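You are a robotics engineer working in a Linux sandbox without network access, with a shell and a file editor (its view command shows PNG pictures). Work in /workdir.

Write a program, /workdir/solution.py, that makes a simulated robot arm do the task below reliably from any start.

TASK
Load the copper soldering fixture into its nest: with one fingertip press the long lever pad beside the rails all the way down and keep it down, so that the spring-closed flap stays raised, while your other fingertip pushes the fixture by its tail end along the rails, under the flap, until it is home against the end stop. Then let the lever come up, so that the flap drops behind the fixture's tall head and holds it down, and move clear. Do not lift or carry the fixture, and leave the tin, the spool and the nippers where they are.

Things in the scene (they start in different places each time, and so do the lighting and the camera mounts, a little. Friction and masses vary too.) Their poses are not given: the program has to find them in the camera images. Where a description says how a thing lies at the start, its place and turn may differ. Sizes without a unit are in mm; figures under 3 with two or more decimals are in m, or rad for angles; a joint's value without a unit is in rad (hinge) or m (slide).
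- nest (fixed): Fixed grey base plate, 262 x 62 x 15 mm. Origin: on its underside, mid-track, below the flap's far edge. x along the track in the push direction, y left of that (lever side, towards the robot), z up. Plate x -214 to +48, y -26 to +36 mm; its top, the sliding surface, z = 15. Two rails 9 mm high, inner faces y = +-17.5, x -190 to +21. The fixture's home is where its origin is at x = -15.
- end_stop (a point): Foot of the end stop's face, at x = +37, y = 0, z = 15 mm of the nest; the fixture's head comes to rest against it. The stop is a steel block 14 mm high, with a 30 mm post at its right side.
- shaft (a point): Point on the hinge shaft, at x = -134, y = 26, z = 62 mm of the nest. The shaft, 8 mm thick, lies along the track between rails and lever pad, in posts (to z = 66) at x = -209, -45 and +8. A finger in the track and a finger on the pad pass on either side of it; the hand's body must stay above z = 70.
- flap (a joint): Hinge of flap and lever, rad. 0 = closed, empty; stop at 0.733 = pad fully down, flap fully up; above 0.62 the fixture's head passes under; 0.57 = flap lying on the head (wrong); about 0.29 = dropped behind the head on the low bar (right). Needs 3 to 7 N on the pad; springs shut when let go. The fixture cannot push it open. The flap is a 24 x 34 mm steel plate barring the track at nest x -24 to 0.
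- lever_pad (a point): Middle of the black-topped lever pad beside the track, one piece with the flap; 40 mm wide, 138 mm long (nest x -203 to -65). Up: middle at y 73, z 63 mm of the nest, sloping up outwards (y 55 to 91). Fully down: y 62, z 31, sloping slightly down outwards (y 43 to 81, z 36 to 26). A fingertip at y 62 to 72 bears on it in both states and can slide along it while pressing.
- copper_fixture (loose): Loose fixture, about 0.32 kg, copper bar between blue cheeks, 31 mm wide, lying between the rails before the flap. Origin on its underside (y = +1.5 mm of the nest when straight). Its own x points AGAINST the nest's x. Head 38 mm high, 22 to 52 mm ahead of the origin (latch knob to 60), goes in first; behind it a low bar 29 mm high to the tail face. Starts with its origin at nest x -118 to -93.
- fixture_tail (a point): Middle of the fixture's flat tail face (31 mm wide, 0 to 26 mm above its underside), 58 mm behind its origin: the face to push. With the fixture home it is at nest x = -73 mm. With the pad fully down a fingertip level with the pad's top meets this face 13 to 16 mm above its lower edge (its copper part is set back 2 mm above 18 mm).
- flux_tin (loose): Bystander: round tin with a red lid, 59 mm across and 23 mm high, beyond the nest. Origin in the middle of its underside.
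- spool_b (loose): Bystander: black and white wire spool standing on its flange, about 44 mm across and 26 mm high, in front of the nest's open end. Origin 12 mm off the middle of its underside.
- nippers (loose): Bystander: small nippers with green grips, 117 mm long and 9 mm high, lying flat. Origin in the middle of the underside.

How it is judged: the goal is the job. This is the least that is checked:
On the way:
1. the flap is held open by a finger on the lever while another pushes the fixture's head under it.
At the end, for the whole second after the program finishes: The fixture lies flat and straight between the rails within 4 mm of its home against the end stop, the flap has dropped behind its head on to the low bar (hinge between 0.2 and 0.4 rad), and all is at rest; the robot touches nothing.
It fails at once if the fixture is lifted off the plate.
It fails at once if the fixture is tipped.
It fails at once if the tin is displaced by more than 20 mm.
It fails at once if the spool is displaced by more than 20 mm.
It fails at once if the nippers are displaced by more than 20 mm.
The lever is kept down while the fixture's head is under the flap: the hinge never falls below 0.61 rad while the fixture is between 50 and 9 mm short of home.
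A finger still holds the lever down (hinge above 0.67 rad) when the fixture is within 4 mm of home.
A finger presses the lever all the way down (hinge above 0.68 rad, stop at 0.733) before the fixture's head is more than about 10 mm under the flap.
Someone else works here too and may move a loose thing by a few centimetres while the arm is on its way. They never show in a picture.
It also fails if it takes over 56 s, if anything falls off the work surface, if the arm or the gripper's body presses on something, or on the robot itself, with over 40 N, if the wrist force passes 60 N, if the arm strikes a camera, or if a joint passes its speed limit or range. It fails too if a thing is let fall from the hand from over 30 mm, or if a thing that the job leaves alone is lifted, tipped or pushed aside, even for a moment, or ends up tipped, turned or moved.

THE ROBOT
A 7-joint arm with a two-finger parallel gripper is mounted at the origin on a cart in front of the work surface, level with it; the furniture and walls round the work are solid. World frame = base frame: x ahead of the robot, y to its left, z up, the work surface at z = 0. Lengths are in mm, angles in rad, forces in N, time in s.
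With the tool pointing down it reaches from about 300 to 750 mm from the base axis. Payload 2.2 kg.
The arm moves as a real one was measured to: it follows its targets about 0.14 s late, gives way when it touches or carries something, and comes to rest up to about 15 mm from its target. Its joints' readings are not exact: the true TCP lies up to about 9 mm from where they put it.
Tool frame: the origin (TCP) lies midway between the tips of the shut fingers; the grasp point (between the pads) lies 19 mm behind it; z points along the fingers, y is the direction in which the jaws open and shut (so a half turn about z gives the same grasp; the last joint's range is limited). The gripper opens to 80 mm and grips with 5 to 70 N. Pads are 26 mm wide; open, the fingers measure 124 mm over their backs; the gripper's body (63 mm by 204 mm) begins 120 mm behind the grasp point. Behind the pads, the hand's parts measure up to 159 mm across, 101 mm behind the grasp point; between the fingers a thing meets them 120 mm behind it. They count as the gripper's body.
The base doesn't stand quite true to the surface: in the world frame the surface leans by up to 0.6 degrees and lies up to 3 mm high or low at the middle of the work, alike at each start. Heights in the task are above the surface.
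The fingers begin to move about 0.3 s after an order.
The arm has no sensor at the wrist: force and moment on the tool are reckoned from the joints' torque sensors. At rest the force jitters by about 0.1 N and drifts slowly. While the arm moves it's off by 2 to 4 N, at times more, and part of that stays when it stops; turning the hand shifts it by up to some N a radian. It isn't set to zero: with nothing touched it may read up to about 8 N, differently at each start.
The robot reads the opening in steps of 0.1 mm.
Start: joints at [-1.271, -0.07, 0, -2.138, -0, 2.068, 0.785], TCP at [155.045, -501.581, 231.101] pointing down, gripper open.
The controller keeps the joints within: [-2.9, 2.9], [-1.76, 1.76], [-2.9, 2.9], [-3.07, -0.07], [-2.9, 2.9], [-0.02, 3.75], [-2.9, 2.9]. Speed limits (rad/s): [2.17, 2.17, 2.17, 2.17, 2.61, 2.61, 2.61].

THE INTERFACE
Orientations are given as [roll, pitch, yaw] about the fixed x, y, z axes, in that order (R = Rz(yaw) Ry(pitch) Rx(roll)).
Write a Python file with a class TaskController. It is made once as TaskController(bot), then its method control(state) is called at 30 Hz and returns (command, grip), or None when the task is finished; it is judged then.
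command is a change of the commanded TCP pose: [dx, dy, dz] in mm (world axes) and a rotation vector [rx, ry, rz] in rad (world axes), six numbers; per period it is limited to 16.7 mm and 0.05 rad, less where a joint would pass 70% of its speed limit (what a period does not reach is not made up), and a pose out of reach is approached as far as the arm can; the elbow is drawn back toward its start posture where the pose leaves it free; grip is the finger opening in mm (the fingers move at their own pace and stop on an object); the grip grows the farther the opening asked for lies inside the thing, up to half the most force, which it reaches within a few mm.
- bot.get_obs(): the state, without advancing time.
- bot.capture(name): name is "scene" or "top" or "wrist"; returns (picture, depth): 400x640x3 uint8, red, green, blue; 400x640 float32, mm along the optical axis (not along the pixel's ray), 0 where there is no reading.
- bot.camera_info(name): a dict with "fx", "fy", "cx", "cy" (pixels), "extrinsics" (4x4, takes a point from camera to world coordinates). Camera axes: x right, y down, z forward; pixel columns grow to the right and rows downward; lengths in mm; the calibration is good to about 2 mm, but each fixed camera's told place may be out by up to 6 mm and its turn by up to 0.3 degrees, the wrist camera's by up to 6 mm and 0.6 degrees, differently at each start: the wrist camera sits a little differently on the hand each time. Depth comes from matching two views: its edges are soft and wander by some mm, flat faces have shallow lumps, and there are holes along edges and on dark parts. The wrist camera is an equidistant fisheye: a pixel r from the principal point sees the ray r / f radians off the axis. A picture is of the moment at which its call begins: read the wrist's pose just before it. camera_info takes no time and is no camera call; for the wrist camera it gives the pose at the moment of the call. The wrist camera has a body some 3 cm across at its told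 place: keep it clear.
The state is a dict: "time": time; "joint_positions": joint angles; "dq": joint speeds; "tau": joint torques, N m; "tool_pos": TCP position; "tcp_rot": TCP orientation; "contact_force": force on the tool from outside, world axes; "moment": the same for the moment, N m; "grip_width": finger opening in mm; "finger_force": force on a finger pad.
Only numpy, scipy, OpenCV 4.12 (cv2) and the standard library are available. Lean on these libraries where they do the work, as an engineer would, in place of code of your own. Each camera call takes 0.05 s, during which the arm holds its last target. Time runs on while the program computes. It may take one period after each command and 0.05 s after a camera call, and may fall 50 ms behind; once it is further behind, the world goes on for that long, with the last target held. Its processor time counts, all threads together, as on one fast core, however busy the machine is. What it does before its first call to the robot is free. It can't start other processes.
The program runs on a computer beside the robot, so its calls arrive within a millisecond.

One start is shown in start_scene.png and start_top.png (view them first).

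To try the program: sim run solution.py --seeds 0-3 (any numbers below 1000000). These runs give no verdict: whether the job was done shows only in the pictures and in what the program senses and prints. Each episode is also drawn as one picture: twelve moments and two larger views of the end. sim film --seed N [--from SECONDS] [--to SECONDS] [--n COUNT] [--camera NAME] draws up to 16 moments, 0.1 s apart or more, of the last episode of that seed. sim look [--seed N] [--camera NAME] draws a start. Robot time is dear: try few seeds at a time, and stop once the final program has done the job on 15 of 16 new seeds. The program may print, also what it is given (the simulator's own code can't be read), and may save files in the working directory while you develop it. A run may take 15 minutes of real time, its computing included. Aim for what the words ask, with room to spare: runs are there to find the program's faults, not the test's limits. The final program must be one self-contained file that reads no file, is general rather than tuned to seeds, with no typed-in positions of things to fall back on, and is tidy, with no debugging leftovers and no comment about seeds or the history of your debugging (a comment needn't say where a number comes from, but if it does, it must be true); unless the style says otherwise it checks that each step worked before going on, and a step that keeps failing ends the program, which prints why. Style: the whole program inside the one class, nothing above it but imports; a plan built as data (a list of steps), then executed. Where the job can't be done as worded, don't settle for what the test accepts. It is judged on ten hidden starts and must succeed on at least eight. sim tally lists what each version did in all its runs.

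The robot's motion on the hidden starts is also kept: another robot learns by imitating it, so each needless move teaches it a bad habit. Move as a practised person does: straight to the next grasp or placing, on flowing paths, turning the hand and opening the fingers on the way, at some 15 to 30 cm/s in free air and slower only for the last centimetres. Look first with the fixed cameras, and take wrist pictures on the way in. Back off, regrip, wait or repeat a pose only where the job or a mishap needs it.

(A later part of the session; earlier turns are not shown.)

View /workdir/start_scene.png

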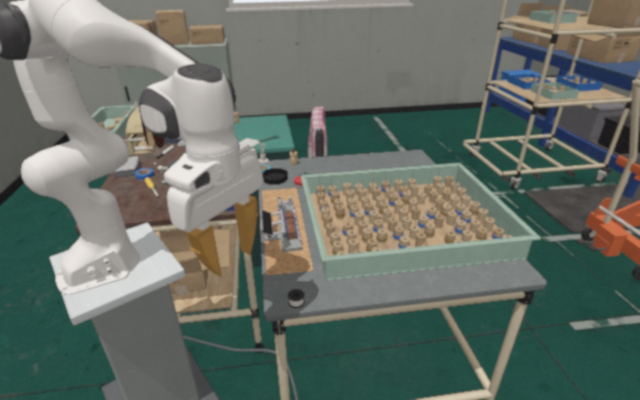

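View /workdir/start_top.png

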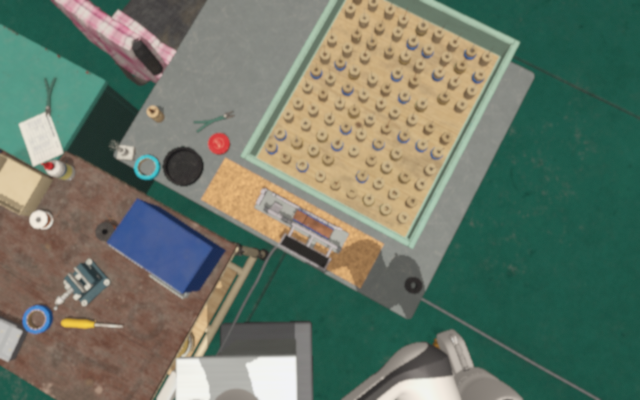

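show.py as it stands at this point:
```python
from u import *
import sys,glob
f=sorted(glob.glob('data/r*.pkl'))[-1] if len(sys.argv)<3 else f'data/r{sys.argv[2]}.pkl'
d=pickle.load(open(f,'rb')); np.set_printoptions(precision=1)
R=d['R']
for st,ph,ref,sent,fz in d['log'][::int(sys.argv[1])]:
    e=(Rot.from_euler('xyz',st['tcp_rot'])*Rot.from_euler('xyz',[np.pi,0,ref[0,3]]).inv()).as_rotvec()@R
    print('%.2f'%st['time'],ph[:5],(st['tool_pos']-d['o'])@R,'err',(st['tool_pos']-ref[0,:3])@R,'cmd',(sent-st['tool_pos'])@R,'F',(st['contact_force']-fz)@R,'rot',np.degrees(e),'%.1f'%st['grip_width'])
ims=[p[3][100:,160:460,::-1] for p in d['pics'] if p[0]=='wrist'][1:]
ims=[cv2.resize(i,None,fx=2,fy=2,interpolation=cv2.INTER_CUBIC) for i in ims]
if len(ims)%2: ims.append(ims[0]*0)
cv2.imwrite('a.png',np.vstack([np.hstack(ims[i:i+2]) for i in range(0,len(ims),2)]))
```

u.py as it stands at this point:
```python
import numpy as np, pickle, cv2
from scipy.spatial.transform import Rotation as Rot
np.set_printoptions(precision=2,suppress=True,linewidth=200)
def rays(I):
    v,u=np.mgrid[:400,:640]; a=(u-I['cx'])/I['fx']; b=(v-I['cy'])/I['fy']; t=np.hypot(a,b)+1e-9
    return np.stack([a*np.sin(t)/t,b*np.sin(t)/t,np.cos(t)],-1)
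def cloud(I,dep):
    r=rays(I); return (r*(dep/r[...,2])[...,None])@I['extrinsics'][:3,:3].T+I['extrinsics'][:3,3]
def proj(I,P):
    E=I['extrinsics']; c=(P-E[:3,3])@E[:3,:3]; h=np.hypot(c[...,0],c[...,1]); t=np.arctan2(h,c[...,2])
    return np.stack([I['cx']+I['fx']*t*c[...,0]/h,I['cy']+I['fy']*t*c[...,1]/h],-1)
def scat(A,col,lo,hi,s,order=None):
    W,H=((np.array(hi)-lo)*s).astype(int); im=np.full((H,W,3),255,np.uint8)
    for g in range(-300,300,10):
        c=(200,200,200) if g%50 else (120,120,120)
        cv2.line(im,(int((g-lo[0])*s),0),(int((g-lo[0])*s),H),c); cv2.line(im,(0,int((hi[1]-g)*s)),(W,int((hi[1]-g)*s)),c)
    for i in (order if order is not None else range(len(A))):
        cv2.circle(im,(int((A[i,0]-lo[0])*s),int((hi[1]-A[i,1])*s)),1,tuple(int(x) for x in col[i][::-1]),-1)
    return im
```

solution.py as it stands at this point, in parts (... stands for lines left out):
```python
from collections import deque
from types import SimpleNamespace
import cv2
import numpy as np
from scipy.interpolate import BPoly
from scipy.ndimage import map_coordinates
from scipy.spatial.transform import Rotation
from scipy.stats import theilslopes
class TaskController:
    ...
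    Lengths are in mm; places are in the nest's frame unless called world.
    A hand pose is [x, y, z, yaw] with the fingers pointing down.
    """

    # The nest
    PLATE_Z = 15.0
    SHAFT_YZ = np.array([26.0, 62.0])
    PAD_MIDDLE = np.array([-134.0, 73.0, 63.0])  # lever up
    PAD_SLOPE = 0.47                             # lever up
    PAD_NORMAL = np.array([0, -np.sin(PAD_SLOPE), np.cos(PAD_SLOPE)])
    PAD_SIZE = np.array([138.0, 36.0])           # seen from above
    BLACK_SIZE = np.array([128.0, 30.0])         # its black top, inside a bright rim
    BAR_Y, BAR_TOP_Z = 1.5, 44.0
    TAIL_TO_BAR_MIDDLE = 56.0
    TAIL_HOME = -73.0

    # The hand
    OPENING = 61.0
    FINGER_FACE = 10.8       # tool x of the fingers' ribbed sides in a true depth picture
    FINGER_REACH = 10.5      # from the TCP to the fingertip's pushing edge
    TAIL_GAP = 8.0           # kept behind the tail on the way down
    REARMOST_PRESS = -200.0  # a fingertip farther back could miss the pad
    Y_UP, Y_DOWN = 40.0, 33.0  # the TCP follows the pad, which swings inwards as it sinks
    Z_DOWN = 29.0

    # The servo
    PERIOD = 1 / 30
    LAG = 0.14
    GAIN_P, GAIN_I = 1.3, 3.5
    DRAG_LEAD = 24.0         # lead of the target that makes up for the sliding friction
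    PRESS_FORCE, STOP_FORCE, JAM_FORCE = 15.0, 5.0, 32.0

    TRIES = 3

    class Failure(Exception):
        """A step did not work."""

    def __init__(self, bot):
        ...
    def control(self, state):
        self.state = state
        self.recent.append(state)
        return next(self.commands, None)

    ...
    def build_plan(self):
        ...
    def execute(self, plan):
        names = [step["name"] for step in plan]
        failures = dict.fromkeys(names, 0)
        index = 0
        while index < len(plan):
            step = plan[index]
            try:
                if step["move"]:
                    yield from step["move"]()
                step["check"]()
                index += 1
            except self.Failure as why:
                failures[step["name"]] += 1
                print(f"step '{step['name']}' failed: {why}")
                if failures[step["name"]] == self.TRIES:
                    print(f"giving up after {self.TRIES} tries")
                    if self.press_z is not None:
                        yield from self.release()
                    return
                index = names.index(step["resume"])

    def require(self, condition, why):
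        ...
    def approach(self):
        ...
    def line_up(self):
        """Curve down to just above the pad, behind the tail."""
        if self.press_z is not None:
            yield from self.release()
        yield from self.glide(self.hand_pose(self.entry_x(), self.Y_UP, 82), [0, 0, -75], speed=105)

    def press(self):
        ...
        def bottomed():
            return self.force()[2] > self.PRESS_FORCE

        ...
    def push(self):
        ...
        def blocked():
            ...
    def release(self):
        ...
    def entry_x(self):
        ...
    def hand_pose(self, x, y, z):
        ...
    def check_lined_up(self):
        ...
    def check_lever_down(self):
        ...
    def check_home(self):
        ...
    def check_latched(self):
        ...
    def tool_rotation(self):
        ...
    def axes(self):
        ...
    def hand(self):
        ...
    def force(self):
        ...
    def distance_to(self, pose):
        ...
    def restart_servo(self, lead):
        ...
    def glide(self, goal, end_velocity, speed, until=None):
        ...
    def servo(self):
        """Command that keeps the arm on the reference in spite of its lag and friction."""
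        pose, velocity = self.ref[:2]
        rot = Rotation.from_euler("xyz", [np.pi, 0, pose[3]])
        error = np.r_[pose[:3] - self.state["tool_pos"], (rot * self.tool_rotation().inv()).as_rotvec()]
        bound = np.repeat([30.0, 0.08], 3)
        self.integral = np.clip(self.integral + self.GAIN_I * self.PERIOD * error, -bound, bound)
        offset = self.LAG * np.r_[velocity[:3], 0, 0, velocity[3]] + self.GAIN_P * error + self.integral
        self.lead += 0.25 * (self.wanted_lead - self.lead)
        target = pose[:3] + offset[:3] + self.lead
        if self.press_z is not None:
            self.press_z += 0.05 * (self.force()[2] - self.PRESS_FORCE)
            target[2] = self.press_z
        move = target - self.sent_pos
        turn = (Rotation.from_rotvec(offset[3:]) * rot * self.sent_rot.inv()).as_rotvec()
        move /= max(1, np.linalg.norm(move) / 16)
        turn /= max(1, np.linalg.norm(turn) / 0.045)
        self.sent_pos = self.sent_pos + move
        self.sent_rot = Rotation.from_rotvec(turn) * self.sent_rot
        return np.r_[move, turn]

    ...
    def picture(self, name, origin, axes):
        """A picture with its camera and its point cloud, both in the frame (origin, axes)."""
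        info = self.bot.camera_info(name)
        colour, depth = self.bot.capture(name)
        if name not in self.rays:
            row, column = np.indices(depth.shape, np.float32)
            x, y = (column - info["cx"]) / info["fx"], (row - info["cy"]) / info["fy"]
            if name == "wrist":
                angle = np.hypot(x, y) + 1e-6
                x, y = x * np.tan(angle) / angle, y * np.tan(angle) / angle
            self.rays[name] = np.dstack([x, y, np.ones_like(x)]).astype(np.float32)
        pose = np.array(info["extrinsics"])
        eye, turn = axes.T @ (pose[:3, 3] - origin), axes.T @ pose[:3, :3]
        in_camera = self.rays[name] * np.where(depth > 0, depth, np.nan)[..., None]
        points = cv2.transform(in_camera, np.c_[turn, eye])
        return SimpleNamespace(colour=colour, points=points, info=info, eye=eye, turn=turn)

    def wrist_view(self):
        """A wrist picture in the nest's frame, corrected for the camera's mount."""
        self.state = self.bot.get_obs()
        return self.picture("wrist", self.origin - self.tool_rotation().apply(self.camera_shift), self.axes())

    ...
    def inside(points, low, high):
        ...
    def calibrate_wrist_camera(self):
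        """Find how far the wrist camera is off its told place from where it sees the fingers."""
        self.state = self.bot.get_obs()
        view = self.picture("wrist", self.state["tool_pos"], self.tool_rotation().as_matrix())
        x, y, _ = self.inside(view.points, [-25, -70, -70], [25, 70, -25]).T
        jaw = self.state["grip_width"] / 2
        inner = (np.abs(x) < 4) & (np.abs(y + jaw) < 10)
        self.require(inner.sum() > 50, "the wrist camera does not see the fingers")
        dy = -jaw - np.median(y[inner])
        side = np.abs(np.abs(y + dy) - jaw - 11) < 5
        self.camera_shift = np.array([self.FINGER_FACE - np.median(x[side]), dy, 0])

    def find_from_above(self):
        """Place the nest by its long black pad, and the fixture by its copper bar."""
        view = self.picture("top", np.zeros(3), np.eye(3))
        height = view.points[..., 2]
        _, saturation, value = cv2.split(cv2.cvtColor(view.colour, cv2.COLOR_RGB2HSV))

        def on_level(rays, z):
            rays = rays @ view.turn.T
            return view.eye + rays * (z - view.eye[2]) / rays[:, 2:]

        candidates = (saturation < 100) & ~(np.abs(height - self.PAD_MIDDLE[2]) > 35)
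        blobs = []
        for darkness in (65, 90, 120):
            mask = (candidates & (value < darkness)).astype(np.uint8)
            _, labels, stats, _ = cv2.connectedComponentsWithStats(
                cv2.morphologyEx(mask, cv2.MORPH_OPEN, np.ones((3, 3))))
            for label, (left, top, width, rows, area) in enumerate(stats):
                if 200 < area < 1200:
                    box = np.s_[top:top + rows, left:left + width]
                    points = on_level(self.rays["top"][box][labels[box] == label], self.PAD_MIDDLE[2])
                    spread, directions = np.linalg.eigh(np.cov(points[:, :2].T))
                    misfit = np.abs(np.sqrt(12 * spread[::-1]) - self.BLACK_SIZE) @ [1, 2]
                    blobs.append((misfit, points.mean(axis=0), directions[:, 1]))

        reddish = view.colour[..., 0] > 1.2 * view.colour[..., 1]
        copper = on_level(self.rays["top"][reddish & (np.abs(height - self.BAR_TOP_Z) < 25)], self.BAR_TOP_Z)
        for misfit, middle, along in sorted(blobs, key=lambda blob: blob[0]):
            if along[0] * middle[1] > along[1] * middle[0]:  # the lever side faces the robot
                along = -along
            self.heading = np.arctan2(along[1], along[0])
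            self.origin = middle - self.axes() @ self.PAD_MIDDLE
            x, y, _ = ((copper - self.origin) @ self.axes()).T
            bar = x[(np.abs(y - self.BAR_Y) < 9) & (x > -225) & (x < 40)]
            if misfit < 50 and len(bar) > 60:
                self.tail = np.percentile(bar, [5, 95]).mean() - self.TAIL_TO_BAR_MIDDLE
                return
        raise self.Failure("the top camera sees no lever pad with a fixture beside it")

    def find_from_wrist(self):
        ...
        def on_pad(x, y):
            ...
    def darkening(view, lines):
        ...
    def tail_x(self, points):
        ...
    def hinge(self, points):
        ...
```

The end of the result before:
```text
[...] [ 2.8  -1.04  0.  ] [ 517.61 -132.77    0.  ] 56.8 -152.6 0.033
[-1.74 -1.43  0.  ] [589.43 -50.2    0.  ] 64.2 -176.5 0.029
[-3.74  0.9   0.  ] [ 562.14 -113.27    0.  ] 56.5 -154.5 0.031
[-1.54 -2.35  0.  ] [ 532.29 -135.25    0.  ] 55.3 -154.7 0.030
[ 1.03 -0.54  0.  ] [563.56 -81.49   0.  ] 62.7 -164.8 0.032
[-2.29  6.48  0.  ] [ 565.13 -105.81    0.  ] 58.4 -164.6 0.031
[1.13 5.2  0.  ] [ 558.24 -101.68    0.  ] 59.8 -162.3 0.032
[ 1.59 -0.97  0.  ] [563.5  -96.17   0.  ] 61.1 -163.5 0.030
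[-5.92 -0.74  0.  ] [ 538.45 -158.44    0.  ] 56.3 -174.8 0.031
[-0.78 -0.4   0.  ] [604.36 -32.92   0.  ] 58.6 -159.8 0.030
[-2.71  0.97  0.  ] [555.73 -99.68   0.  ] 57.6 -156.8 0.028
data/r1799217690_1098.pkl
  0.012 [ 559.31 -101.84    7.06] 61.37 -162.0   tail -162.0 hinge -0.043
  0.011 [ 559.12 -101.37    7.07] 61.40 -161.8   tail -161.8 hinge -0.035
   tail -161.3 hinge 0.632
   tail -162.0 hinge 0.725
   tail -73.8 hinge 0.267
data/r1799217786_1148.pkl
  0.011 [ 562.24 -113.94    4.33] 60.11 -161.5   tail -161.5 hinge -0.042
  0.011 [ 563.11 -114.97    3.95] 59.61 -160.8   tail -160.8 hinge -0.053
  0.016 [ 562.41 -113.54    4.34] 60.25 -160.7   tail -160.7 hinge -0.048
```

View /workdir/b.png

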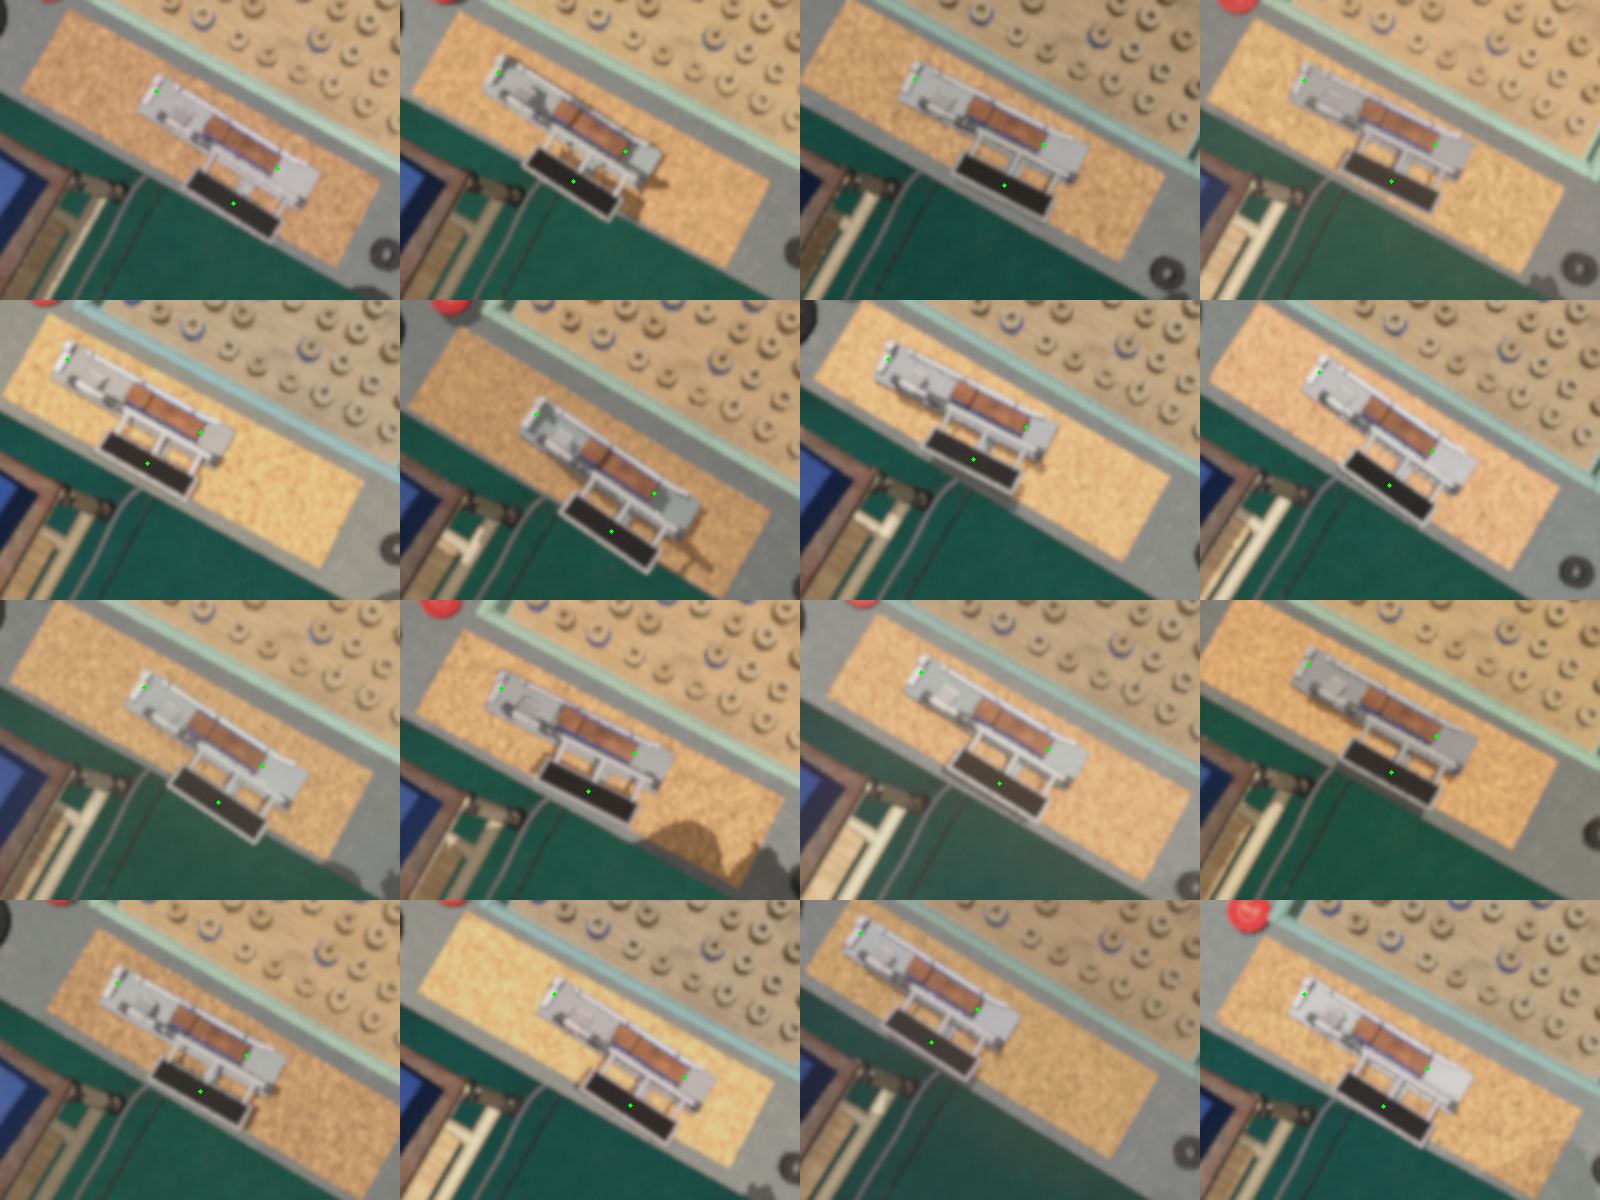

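```bash
cd /workdir; sed -i 's/(saturation < 100)/(saturation < 140)/; s/np.array(\[-134.0, 73.0, 63.0\])  # lever up/np.array([-134.0, 73.0, 64.0])  # on its black top, lever up/' solution.py; bash mkdev.sh; sim run dev.py --seeds 1; python3 show.py 3 | tail -n +16
```

```text
seed 1: ran (8.6 s)
  peaks (forces smoothed over 0.04 s; joint_speed as a share of its limit): {'wrist_N': 29.74, 'joint_speed': 0.57}
  printed:
    [1.16 4.95 0.  ]
    0.00 find o [ 558.2  -101.72    0.  ] hd 59.77 tail -161.9 hand [-548.42  147.05  231.27] F [-2.3  -0.85 -0.44]
    1.97 approach o [ 562.23 -113.64    3.34] hd 60.17 tail -161.8 hand [-187.08   51.28  130.44] F [-2.65  3.52  0.39]
    2.52 line up o [ 562.23 -113.64    3.34] hd 60.17 tail -161.2 hand [-181.44   38.74   73.36] F [-5.14  2.88 -1.09]
       hinge 0.735
    3.77 press o [ 562.23 -113.64    3.34] hd 60.17 tail -161.2 hand [-178.68   28.62   30.33] F [ 4.17 -0.17 15.2 ]
    5.68 push o [ 562.23 -113.64    3.34] hd 60.17 tail -161.2 hand [-82.34  31.11  29.76] F [-26.63  -1.79  15.52]
       hinge 0.276
    fixture loaded: tail -0.1 mm from home, hinge at 0.28 rad
    7.25 release o [ 562.23 -113.64    3.34] hd 60.17 tail -73.1 hand [-94.23  40.32 127.66] F [-0.87  0.74  0.23]
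    log 1799217940_1332
seed 1 drawn, picture: /workdir/pics/film_20_1.png
1 run
1.60 appro [-223.4   59.7  173. ] err [3.8 1.7 3. ] cmd [ 18.8  -9.9 -24.8] F [-4.2  1.9 -0.1] rot [-0.4 -0.  -0.5] 61.0
1.70 appro [-209.7   55.4  160. ] err [3.8 0.4 0.5] cmd [ 12.7  -5.4 -20.3] F [-4.8  2.3 -0.4] rot [-0.1 -0.6 -0.7] 61.0
1.80 appro [-200.8   52.4  148.3] err [ 2.1 -0.7 -0.2] cmd [ 11.9  -1.3 -19.5] F [-4.7  3.8 -1.5] rot [ 0.  -0.5 -0.6] 61.0
1.90 appro [-192.4   51.   137.6] err [ 1.9 -1.   0.5] cmd [  9.9   0.5 -21.5] F [-5.3  0.6 -0.2] rot [-0.  -0.3 -0.5] 61.0
2.05 line  [-181.6   52.4  122.2] err [2.7 2.2 1. ] cmd [  3.5  -9.2 -22.4] F [-4.2  2.4 -1.7] rot [ 0.  -0.2 -0.4] 61.0
2.15 line  [-178.5   50.9  114.3] err [2.1 3.9 4.3] cmd [ -0.7 -16.2 -30.5] F [-4.1  4.5 -0.5] rot [-0.1  0.  -0.6] 61.0
2.25 line  [-177.4   46.1  102.6] err [2.3 2.9 2.9] cmd [ -5.  -14.5 -27.1] F [-1.4  2.8  0.5] rot [-0.5  0.2 -0.4] 61.0
2.35 line  [-178.3   44.2   88. ] err [ 1.8  3.5 -2.6] cmd [ -5.3 -14.6 -12.3] F [-2.8  1.9 -1.8] rot [-0.  -0.  -0.6] 61.0
2.45 line  [-180.6   40.7   77.4] err [-0.3  0.7 -5.3] cmd [ 0.1 -6.5 -3.1] F [-4.   2.3 -1.7] rot [ 0.3 -0.2 -0.6] 61.0
2.60 press [-180.5   38.5   71.5] err [-0.4 -1.5 -2. ] cmd [ 1.1 -1.1 -8.5] F [-0.2  0.3 -0.8] rot [ 0.2 -0.3 -0.4] 61.0
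2.70 press [-178.5   37.7   70.7] err [ 1.3 -2.3  3.9] cmd [ -3.3   1.5 -21.8] F [0.2 0.3 1.5] rot [-0.  -0.1  0.1] 61.0
2.80 press [-178.1   38.1   64.5] err [ 1.6 -1.9  2.5] cmd [ -4.9   1.3 -19.3] F [1.4 0.2 0.8] rot [-0.3 -0.   0.3] 61.0
2.90 press [-178.5   38.6   55.9] err [ 1.2 -1.4 -0.2] cmd [ -4.3   0.1 -13.3] F [0.9 0.3 3.2] rot [-0.2 -0.2  0.1] 61.0
3.00 press [-178.5   37.8   50.5] err [ 1.2 -1.6  0.3] cmd [ -4.8   0.6 -13.8] F [ 0.8 -2.   3.9] rot [-0.3 -0.3  0. ] 61.0
3.10 press [-178.4   37.    47.3] err [ 1.3 -1.5  2.3] cmd [ -5.5   0.2 -18.2] F [ 1.2 -1.1  5.1] rot [-0.4 -0.1  0.1] 61.0
3.20 press [-178.4   36.    44. ] err [ 1.3 -1.2  3.6] cmd [ -5.9  -0.1 -21.2] F [ 1.5 -2.9  6.6] rot [-0.5 -0.   0.1] 61.0
3.30 press [-178.5   34.4   40. ] err [ 1.2 -1.6  3.4] cmd [ -6.1   1.1 -21. ] F [ 0.8 -2.4  6.9] rot [-0.5 -0.1  0. ] 61.0
3.40 press [-178.6   32.3   36.1] err [ 1.2 -2.4  2.7] cmd [ -6.4   4.  -19.7] F [ 1.  -2.2  8.6] rot [-0.4 -0.1  0. ] 61.0
3.50 press [-178.6   30.4   33.2] err [ 1.1 -3.3  2.2] cmd [ -6.8   7.1 -19.2] F [ 3.2 -4.   7. ] rot [-0.4 -0.1  0. ] 61.0
3.60 press [-178.7   29.3   31.4] err [ 1.1 -3.3  3.4] cmd [ -7.    8.4 -23.1] F [ 3.9 -4.5  8.5] rot [-0.4 -0.1  0. ] 61.0
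3.70 press [-178.7   28.6   30.5] err [ 1.  -3.   5.4] cmd [ -7.3   9.  -29.2] F [ 3.3 -1.  14.3] rot [-0.5 -0.  -0. ] 61.0
3.85 push [-178.6   28.5   30.1] err [-0.4 -0.1 -0.2] cmd [  8.6   5.3 -31.7] F [ 3.8  1.  17.8] rot [-0.4  0.1  0. ] 61.0
3.95 push [-177.8   28.3   30.1] err [-1.4 -0.4 -0.1] cmd [ 24.2   3.4 -31.1] F [-4.6  1.4 19.1] rot [-0.4  0.4  0.1] 61.0
4.05 push [-176.7   28.2   30.1] err [-4.4 -0.7 -0.1] cmd [ 39.8   3.4 -30.5] F [-11.7   2.6  18. ] rot [-0.1  0.8  0.3] 61.0
4.15 push [-174.9   28.2   29.9] err [-8.9 -1.1 -0.2] cmd [ 57.7   4.2 -30. ] F [-15.2   2.7  18.3] rot [0.  0.9 0.3] 61.0
4.25 push [-169.4   28.8   29.7] err [-11.9  -1.   -0.2] cmd [ 71.9   4.3 -29.3] F [-19.6   3.6  19.5] rot [0.1 1.  0.1] 61.0
4.35 push [-158.5   29.3   29.7] err [-11.1  -1.   -0.1] cmd [ 76.2   4.6 -28.6] F [-19.4   5.3  17.5] rot [ 0.1  1.  -0. ] 61.0
4.45 push [-142.9   30.1   29.7] err [-6.4 -0.9  0.1] cmd [ 69.    4.6 -28.4] F [-18.4  -0.1  15.5] rot [0.1 1.  0.1] 61.1
4.55 push [-128.4   30.2   29.6] err [-2.9 -1.4  0.2] cmd [ 62.    6.  -28.1] F [-16.2   0.9  17.1] rot [0.  0.9 0.2] 61.1
4.65 push [-120.4   30.3   29.6] err [-5.3 -1.8  0.3] cmd [ 67.4   7.4 -27.7] F [-17.9   1.5  17.5] rot [-0.   0.9  0. ] 61.1
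4.75 push [-113.4   30.6   29.6] err [-7.2 -1.8  0.4] cmd [ 71.9   8.  -27.3] F [-19.3  -0.6  17.6] rot [-0.   0.7  0.1] 61.1
4.85 push [-103.7   30.6   29.6] err [-4.6 -2.2  0.5] cmd [ 65.2   9.4 -26.9] F [-20.9  -2.1  18.7] rot [-0.1  0.6  0.1] 61.1
4.95 push [-93.7  30.7  29.7] err [ 0.2 -2.2  0.7] cmd [ 52.   10.2 -27. ] F [-18.6  -3.1  14.3] rot [-0.1  0.4  0. ] 61.1
5.05 push [-88.3  30.8  29.6] err [ 2.  -2.2  0.6] cmd [ 45.1  10.6 -26.6] F [-17.8  -1.9  17.1] rot [-0.1  0.2  0.1] 61.1
5.15 push [-88.2  30.9  29.6] err [ 0.3 -2.1  0.6] cmd [ 48.4  11.2 -26.1] F [-16.8  -0.8  18.5] rot [-0.1  0.2 -0. ] 61.1
5.25 push [-88.1  30.9  29.5] err [-2.1 -2.1  0.5] cmd [ 54.4  11.9 -25.5] F [-18.   -0.7  19.1] rot [-0.1  0.2 -0. ] 61.1
5.35 push [-87.4  30.9  29.5] err [-3.9 -2.1  0.5] cmd [ 59.6  12.6 -24.9] F [-19.9  -1.3  18.8] rot [-0.1  0.2  0. ] 61.1
5.45 push [-83.6  31.1  29.8] err [-2.6 -1.9  0.8] cmd [ 57.9  12.8 -24.9] F [-20.5  -2.8  15. ] rot [-0.1  0.1 -0.1] 61.1
5.55 push [-82.5  31.1  29.7] err [-4.  -1.9  0.7] cmd [ 62.3  13.5 -24.7] F [-23.4  -2.3  16.1] rot [-0.1  0.1 -0.5] 61.1
5.65 push [-82.4  31.1  29.8] err [-6.4 -1.9  0.8] cmd [ 69.7  14.2 -24.7] F [-26.1  -1.8  15.2] rot [-0.1  0.2 -0.5] 61.1
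5.75 relea [-82.7  31.1  29.8] err [-0.3 -0.2  0.1] cmd [ 26.8   6.8 -10.7] F [-21.1  -1.9  14.6] rot [-0.1  0.3 -0.5] 61.1
5.85 relea [-83.4  31.2  30.1] err [-0.5 -0.7  0.3] cmd [ 8.7  5.5 -5. ] F [-10.1  -1.6   7.8] rot [ 0.2 -0.3 -0.6] 61.1
5.95 relea [-84.1  31.1  30.1] err [-0.3 -1.9 -0.2] cmd [ 0.   8.1 -0.3] F [-2.1  1.2  7.1] rot [ 0.4 -1.  -0.2] 61.0
6.05 relea [-84.3  31.2  30.3] err [ 0.8 -3.3 -1.6] cmd [-6.1 11.9  6.3] F [-1.   0.6  5.7] rot [ 0.4 -1.  -0.2] 61.0
6.15 relea [-85.   31.9  31.3] err [ 1.6 -3.9 -3.8] cmd [-9.8 13.8 15.4] F [1.5 1.5 3.3] rot [ 0.5 -0.9 -0.2] 61.0
6.25 relea [-85.8  34.1  35. ] err [ 2.1 -2.7 -5.2] cmd [-12.   11.1  23.4] F [2.2 1.8 2.4] rot [ 0.7 -0.8 -0.2] 61.0
6.35 relea [-88.3  36.1  42.5] err [ 0.7 -0.9 -4.5] cmd [-9.2  6.8 25.4] F [-0.4  1.4  0.8] rot [ 0.7 -0.6 -0.1] 61.0
6.45 relea [-91.9  35.6  53.1] err [-2.3 -1.4  0.5] cmd [-2.   8.2 14.7] F [ 0.4 -0.5  1. ] rot [ 0.4 -0.4 -0.1] 61.0
6.55 relea [-94.2  34.7  61.3] err [-3.5 -2.3 -0.1] cmd [ 2.1 11.1 19.6] F [ 1.6 -1.   0.6] rot [ 0.1 -0.3 -0.1] 61.0
6.65 relea [-94.2  37.   66.8] err [-2.7 -0.  -6.5] cmd [ 1.3  6.1 40. ] F [ 1.5 -0.7  0.2] rot [ 0.3 -0.2 -0. ] 61.0
6.75 relea [-94.   39.2  77.9] err [-1.7  2.2 -9.8] cmd [ 0.1  0.5 52.9] F [-0.7 -0.1 -1.9] rot [ 0.6 -0.   0. ] 61.0
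6.85 relea [-94.5  37.6  98.5] err [-1.8  0.6 -3.7] cmd [ 1.   3.7 39.5] F [ 0.4  0.1 -0.6] rot [ 0.3  0.  -0.1] 61.0
6.95 relea [-95.5  35.8 120.5] err [-2.4 -1.2  6.2] cmd [ 3.5  8.1 10.8] F [-0.1  0.   3.7] rot [-0.2 -0.  -0.1] 61.0
7.05 relea [-95.6  37.1 132. ] err [-2.3  0.1 10. ] cmd [ 4.4  5.2 -8.2] F [-0.8 -1.8  0.7] rot [-0.4 -0.  -0. ] 61.0
7.15 relea [-94.4  38.5 131.8] err [-1.1  1.5  7. ] cmd [  2.2   1.6 -10.3] F [-0.8 -0.5  0.8] rot [-0.2 -0.   0.1] 61.0
7.25 relea [-94.2  40.3 127.7] err [-0.9  3.3  2.7] cmd [ 1.9 -2.4 -4.5] F [-0.9  0.7  0.2] rot [0.3 0.  0.1] 61.0
```

```bash
cd /workdir; cat > fit.py <<'E'
from u import *
import glob
from scipy.signal import savgol_filter as sg
np.set_printoptions(precision=4)
for delay in (0,.017,.033,.05,.067):
  A=[[],[],[]];Bv=[[],[],[]]
  for f in sorted(glob.glob('data/r*.pkl')):
    d=pickle.load(open(f,'rb')); L=d['log']; R=d['R']
    t=np.array([l[0]['time'] for l in L]); p=np.array([l[0]['tool_pos'] for l in L])@R; c=np.array([l[3] for l in L])@R
    from scipy.interpolate import CubicSpline
    tt=np.arange(0.3,t[-1],1/120); P=CubicSpline(t,p)(tt)
    C=c[np.clip(np.searchsorted(t,tt-delay,'right')-1,0,None)]
    C=sg(C,17,2,axis=0); V=sg(P,17,3,deriv=1,delta=1/120,axis=0); Ac=sg(P,17,3,deriv=2,delta=1/120,axis=0)
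    ok=(P[:,2]-d['o'][2]>72)&(tt>1.2)
    for k in range(3):
        m=ok&(abs(V[:,k])>10); A[k].append(np.c_[Ac[m,k],V[m,k],np.sign(V[m,k]),np.ones(m.sum())]); Bv[k].append((C-P)[m,k])
  for k in range(3):
    a=np.vstack(A[k]);b=np.concatenate(Bv[k]); x=np.linalg.lstsq(a,b,rcond=None)[0]; print(delay,k,x,np.std(a@x-b).round(2))
E
python3 fit.py
```

```text
0 0 [ 0.0128  0.1587 -2.002  -0.0203] 1.85
0 1 [ 0.0128  0.1097  2.2965 -2.2004] 4.94
0 2 [0.0177 0.1099 8.5701 2.531 ] 4.04
0.017 0 [ 0.011   0.1381 -1.34   -0.4386] 1.43
0.017 1 [ 0.0114  0.1066  2.3832 -1.588 ] 4.32
0.017 2 [0.0149 0.1217 5.7752 2.4276] 2.29
0.033 0 [ 0.0101  0.1301 -1.1294 -0.6066] 1.37
0.033 1 [ 0.0107  0.1052  2.3801 -1.3659] 4.16
0.033 2 [0.0137 0.1258 4.6709 2.3376] 1.9
0.05 0 [ 0.0079  0.1111 -0.7343 -0.9813] 1.36
0.05 1 [ 0.009   0.0997  2.3642 -0.8894] 3.89
0.05 2 [0.0109 0.134  2.0886 2.0663] 1.71
0.067 0 [ 0.0051  0.0891 -0.4416 -1.4186] 1.47
0.067 1 [ 0.0066  0.0868  2.4012 -0.4554] 3.82
0.067 2 [ 0.0071  0.1357 -0.3284  1.7126] 2.19
```

```bash
cd /workdir; cat > ed.py <<'E'
s=open('solution.py').read()
def rep(a,b):
    global s
    assert a in s,a
    s=s.replace(a,b)
rep("OPENING = 61.0","OPENING = 62.0"); rep("Y_UP, Y_DOWN = 40.0, 33.0","Y_UP, Y_DOWN = 41.5, 33.0"); rep("Z_DOWN = 29.0","Z_DOWN = 28.0")
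rep("    LAG = 0.14\n    GAIN_P, GAIN_I = 1.3, 3.5","    LAG, INERTIA = 0.14, 0.012\n    GAIN_P, GAIN_I, GAIN_D = 1.2, 3.5, 0.1")
rep("DRAG_LEAD = 24.0","DRAG_LEAD = 30.0")
rep("PRESS_FORCE, STOP_FORCE, JAM_FORCE = 15.0, 5.0, 32.0","BOTTOM_FORCE, HOLD_FORCE = 15.0, 13.5\n    STOP_FORCE, JAM_FORCE = 5.0, 35.0")
rep("self.force()[2] > self.PRESS_FORCE","self.force()[2] > self.BOTTOM_FORCE")
rep("0.05 * (self.force()[2] - self.PRESS_FORCE)","0.08 * (self.force()[2] - self.HOLD_FORCE)")
rep("pose, velocity = self.ref[:2]","pose, velocity, acceleration = self.ref")
rep("[30.0, 0.08]","[40.0, 0.08]")
rep('''        target = pose[:3] + offset[:3] + self.lead
''','''        before, now = self.recent[-2], self.recent[-1]
        moving = (now["tool_pos"] - before["tool_pos"]) / max(now["time"] - before["time"], self.PERIOD)
        target = (pose[:3] + offset[:3] + self.lead
                  + self.INERTIA * acceleration[:3] + self.GAIN_D * (velocity[:3] - moving))
''')
open('solution.py','w').write(s)
E
python3 ed.py; bash mkdev.sh; sim run dev.py --seeds 2-3
cat > plot.py <<'E'
from u import *
import glob,sys
fs=sorted(glob.glob('data/r*.pkl'))[-int(sys.argv[1]):]
rows=[]
for f in fs:
    d=pickle.load(open(f,'rb')); L=d['log']; R=d['R']
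    t=np.array([l[0]['time'] for l in L]); p=(np.array([l[0]['tool_pos'] for l in L])-d['o'])@R; F=np.array([l[0]['contact_force']-l[4] for l in L])@R
    v=np.gradient(p,t,axis=0)
    def pan(X,Ys,xr,yr,gx,gy,W=520,H=260):
        im=np.full((H,W,3),255,np.uint8)
        fx=lambda x:((x-xr[0])/(xr[1]-xr[0])*W); fy=lambda y:(H-(y-yr[0])/(yr[1]-yr[0])*H)
        for g in np.arange(-1000,1000,gx): cv2.line(im,(int(fx(g)),0),(int(fx(g)),H),(220,)*3)
        for g in np.arange(-1000,1000,gy): cv2.line(im,(0,int(fy(g))),(W,int(fy(g))),(220,)*3 if g else (0,0,0))
        for Y,c in zip(Ys,[(0,0,255),(0,160,0),(255,0,0)]): cv2.polylines(im,[np.c_[fx(X),fy(Y)].astype(np.int32)],False,c,1,cv2.LINE_AA)
        cv2.rectangle(im,(0,0),(W-1,H-1),0); return im
    rows.append(np.hstack([pan(t,v.T,(0,10),(-180,340),1,50),pan(t,F.T,(0,10),(-35,25),1,5),pan(p[:,0],[p[:,2],p[:,1]],(-260,-60),(15,150),10,10)]))
cv2.imwrite('b.png',np.vstack(rows))
E
python3 plot.py 3
```

View /workdir/b.png

```text
seed 2: ran (8.73 s)
  peaks (forces smoothed over 0.04 s; joint_speed as a share of its limit): {'wrist_N': 25.87, 'joint_speed': 0.57}
  printed:
    [ 2.64 -0.4   0.  ]
    0.00 find o [566.14 -77.49   0.  ] hd 56.72 tail -171.0 hand [-580.09  110.97  231.28] F [ 0.16  0.27 -1.71]
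    2.20 approach o [562.19 -86.34   3.36] hd 55.82 tail -169.0 hand [-189.42   41.13  128.38] F [-3.37  1.38 -1.41]
    2.72 line up o [562.19 -86.34   3.36] hd 55.82 tail -168.2 hand [-187.81   40.22   79.57] F [-3.04 -1.92  1.46]
       hinge 0.742
    3.87 press o [562.19 -86.34   3.36] hd 55.82 tail -168.2 hand [-185.99   30.53   29.57] F [ 1.41  3.06 16.38]
    5.82 push o [562.19 -86.34   3.36] hd 55.82 tail -168.2 hand [-82.28  32.42  29.52] F [-22.46   1.45  15.58]
       hinge 0.273
    fixture loaded: tail +0.8 mm from home, hinge at 0.27 rad
    7.38 release o [562.19 -86.34   3.36] hd 55.82 tail -72.2 hand [-95.14  38.49 125.23] F [ 0.92  1.45 -1.16]
    log 1799218014_1403
seed 3: ran (8.37 s)
  peaks (forces smoothed over 0.04 s; joint_speed as a share of its limit): {'wrist_N': 25.42, 'joint_speed': 0.58}
  printed:
    [-1.81  0.8   0.  ]
    0.00 find o [ 531.8  -159.05    0.  ] hd 57.31 tail -158.3 hand [-491.71  132.14  231.28] F [ 1.31 -0.25  1.98]
    1.80 approach o [ 531.55 -159.15    6.07] hd 57.31 tail -157.3 hand [-192.57   42.34  126.19] F [-1.99 -2.78 -0.31]
    2.35 line up o [ 531.55 -159.15    6.07] hd 57.31 tail -156.7 hand [-175.38   40.49   78.29] F [-0.48 -1.53  0.37]
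       hinge 0.744
    3.60 press o [ 531.55 -159.15    6.07] hd 57.31 tail -156.7 hand [-174.37   29.87   26.74] F [ 2.16  2.35 16.06]
    5.38 push o [ 531.55 -159.15    6.07] hd 57.31 tail -156.7 hand [-82.43  32.38  26.47] F [-20.27   1.07  13.54]
       hinge 0.280
    fixture loaded: tail -0.2 mm from home, hinge at 0.28 rad
    7.02 release o [ 531.55 -159.15    6.07] hd 57.31 tail -73.2 hand [-94.8   38.57 125.42] F [-1.27  0.08 -0.27]
    log 1799218010_1404
seed 2 drawn, picture: /workdir/pics/film_22_2.png
seed 3 drawn, picture: /workdir/pics/film_22_3.png
2 run
```

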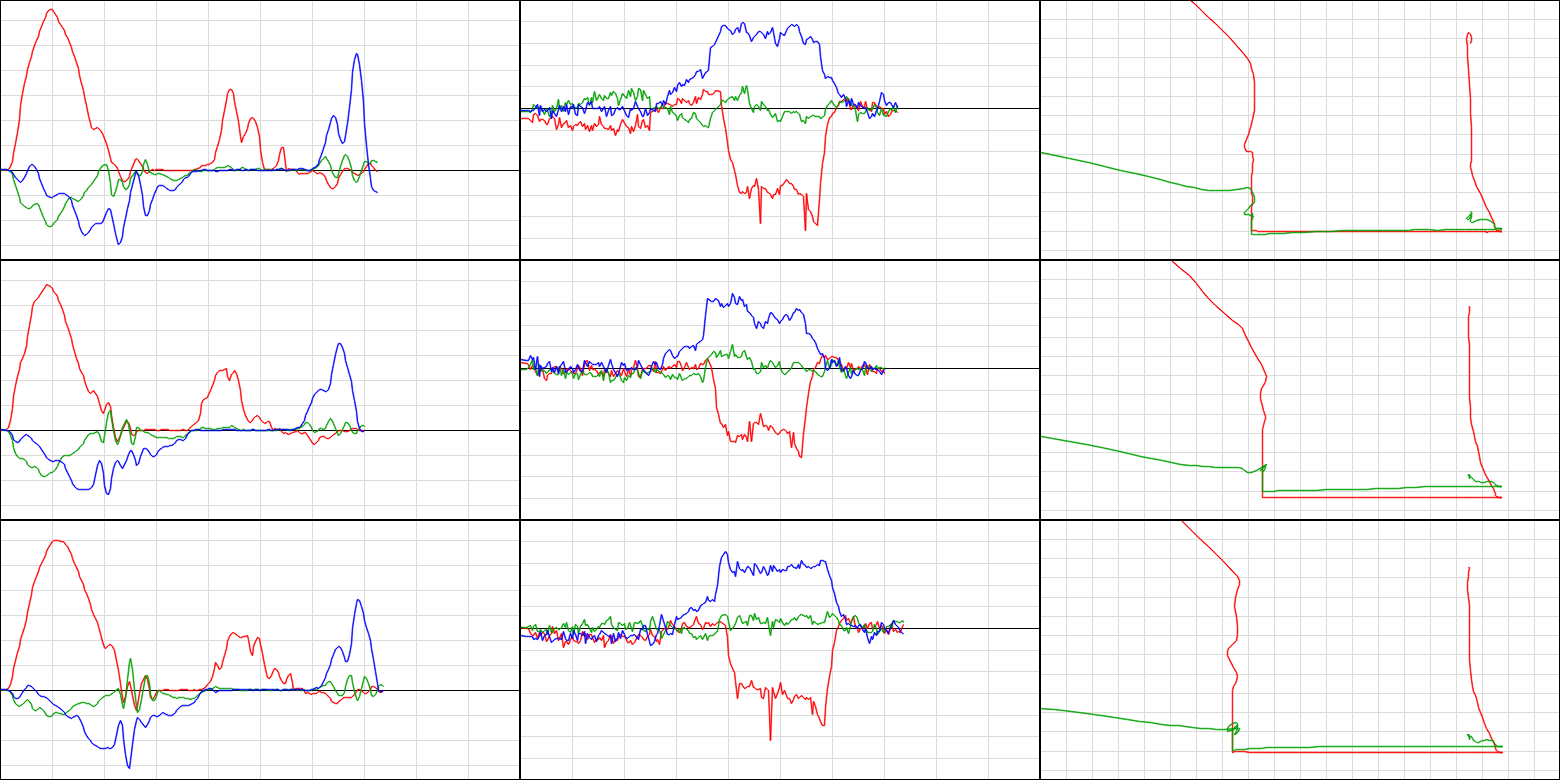

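```bash
cd /workdir; cat > ed.py <<'E'
s=open('solution.py').read()
def rep(a,b):
    global s
    assert a in s,a
    s=s.replace(a,b)
rep("GAIN_P, GAIN_I, GAIN_D = 1.2, 3.5, 0.1","GAIN_P, GAIN_I, GAIN_D = 0.8, 3.0, 0.06")
i=s.index("        offset = self.LAG"); j=s.index("        if self.press_z is not None:\n            self.press_z +=")
s=s[:i]+'''        self.lead += 0.25 * (self.wanted_lead - self.lead)
        before = self.recent[-2]
        moving = (self.state["tool_pos"] - before["tool_pos"]) / max(self.state["time"] - before["time"], self.PERIOD)
        target = (pose + self.LAG * velocity + self.INERTIA * acceleration)[:3] + self.lead
        target += self.GAIN_P * error[:3] + self.integral[:3] + self.GAIN_D * (velocity[:3] - moving)
        target_rot = Rotation.from_rotvec(self.integral[3:] + [0, 0, self.LAG * velocity[3]]) * rot
'''+s[j:]
rep("(Rotation.from_rotvec(offset[3:]) * rot * self.sent_rot.inv())","(target_rot * self.sent_rot.inv())")
rep("self.integral + self.GAIN_I * self.PERIOD * error","self.integral + self.GAIN_I * self.PERIOD * error * np.repeat([1, 0.5], 3)")
rep('''        colour, depth = self.bot.capture(name)
''','''        colour, depth = self.bot.capture(name)
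        self.observe(self.bot.get_obs())
''')
rep('''        self.state = state
        self.recent.append(state)
        return next(self.commands, None)
''','''        self.observe(state)
        return next(self.commands, None)

    def observe(self, state):
        self.state = state
        self.recent.append(state)
''')
rep('''        self.state = self.bot.get_obs()
''','')
open('solution.py','w').write(s)
E
python3 ed.py; bash mkdev.sh; sim run dev.py --seeds 2,4 ; python3 plot.py 3
```

View /workdir/b.png

```text
seed 2: ran (8.7 s)
  peaks (forces smoothed over 0.04 s; joint_speed as a share of its limit): {'wrist_N': 23.96, 'joint_speed': 0.58}
  printed:
    [ 2.64 -0.4   0.  ]
    0.10 find o [566.14 -77.49   0.  ] hd 56.72 tail -171.0 hand [-580.09  110.98  231.28] F [ 0.03  0.3  -1.88]
    2.25 approach o [562.54 -86.85   3.24] hd 55.61 tail -168.9 hand [-186.34   41.19  123.19] F [-2.31  2.88 -1.68]
    2.77 line up o [562.54 -86.85   3.24] hd 55.61 tail -167.9 hand [-185.85   41.18   75.71] F [-1.05  0.02 -1.65]
       hinge 0.743
    3.92 press o [562.54 -86.85   3.24] hd 55.61 tail -167.9 hand [-185.23   30.63   29.83] F [ 2.31  3.76 17.6 ]
    5.82 push o [562.54 -86.85   3.24] hd 55.61 tail -167.9 hand [-82.25  32.3   29.93] F [-20.03   1.77  15.31]
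       hinge 0.274
    fixture loaded: tail +0.9 mm from home, hinge at 0.27 rad
    7.40 release o [562.54 -86.85   3.24] hd 55.61 tail -72.1 hand [-94.82  39.26 126.16] F [ 0.84  1.99 -0.85]
    log 1799218064_1472
seed 4: ran (8.1 s)
  peaks (forces smoothed over 0.04 s; joint_speed as a share of its limit): {'wrist_N': 24.28, 'joint_speed': 0.56}
  printed:
    [-2.75  0.94  0.  ]
    0.10 find o [555.71 -99.88   0.  ] hd 57.53 tail -156.4 hand [-553.96  122.42  231.28] F [-2.78  2.17 -0.55]
    2.05 approach o [ 560.14 -107.23   -1.07] hd 57.53 tail -153.9 hand [-182.41   50.25  127.64] F [ 1.34  4.31 -1.31]
    2.67 line up o [ 560.14 -107.23   -1.07] hd 57.53 tail -154.2 hand [-171.58   42.19   73.34] F [0.01 4.39 0.3 ]
       hinge 0.741
    3.68 press o [ 560.14 -107.23   -1.07] hd 57.53 tail -154.2 hand [-171.43   30.35   34.6 ] F [ 3.14  0.44 15.7 ]
    5.32 push o [ 560.14 -107.23   -1.07] hd 57.53 tail -154.2 hand [-83.87  32.    33.68] F [-19.85   0.74  13.99]
       hinge 0.276
    fixture loaded: tail +0.3 mm from home, hinge at 0.28 rad
    6.80 release o [ 560.14 -107.23   -1.07] hd 57.53 tail -72.7 hand [-96.42  39.13 126.16] F [-0.56 -2.43 -0.16]
    log 1799218062_1470
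seed 2 drawn, picture: /workdir/pics/film_24_2.png
seed 4 drawn, picture: /workdir/pics/film_24_4.png
2 run
```

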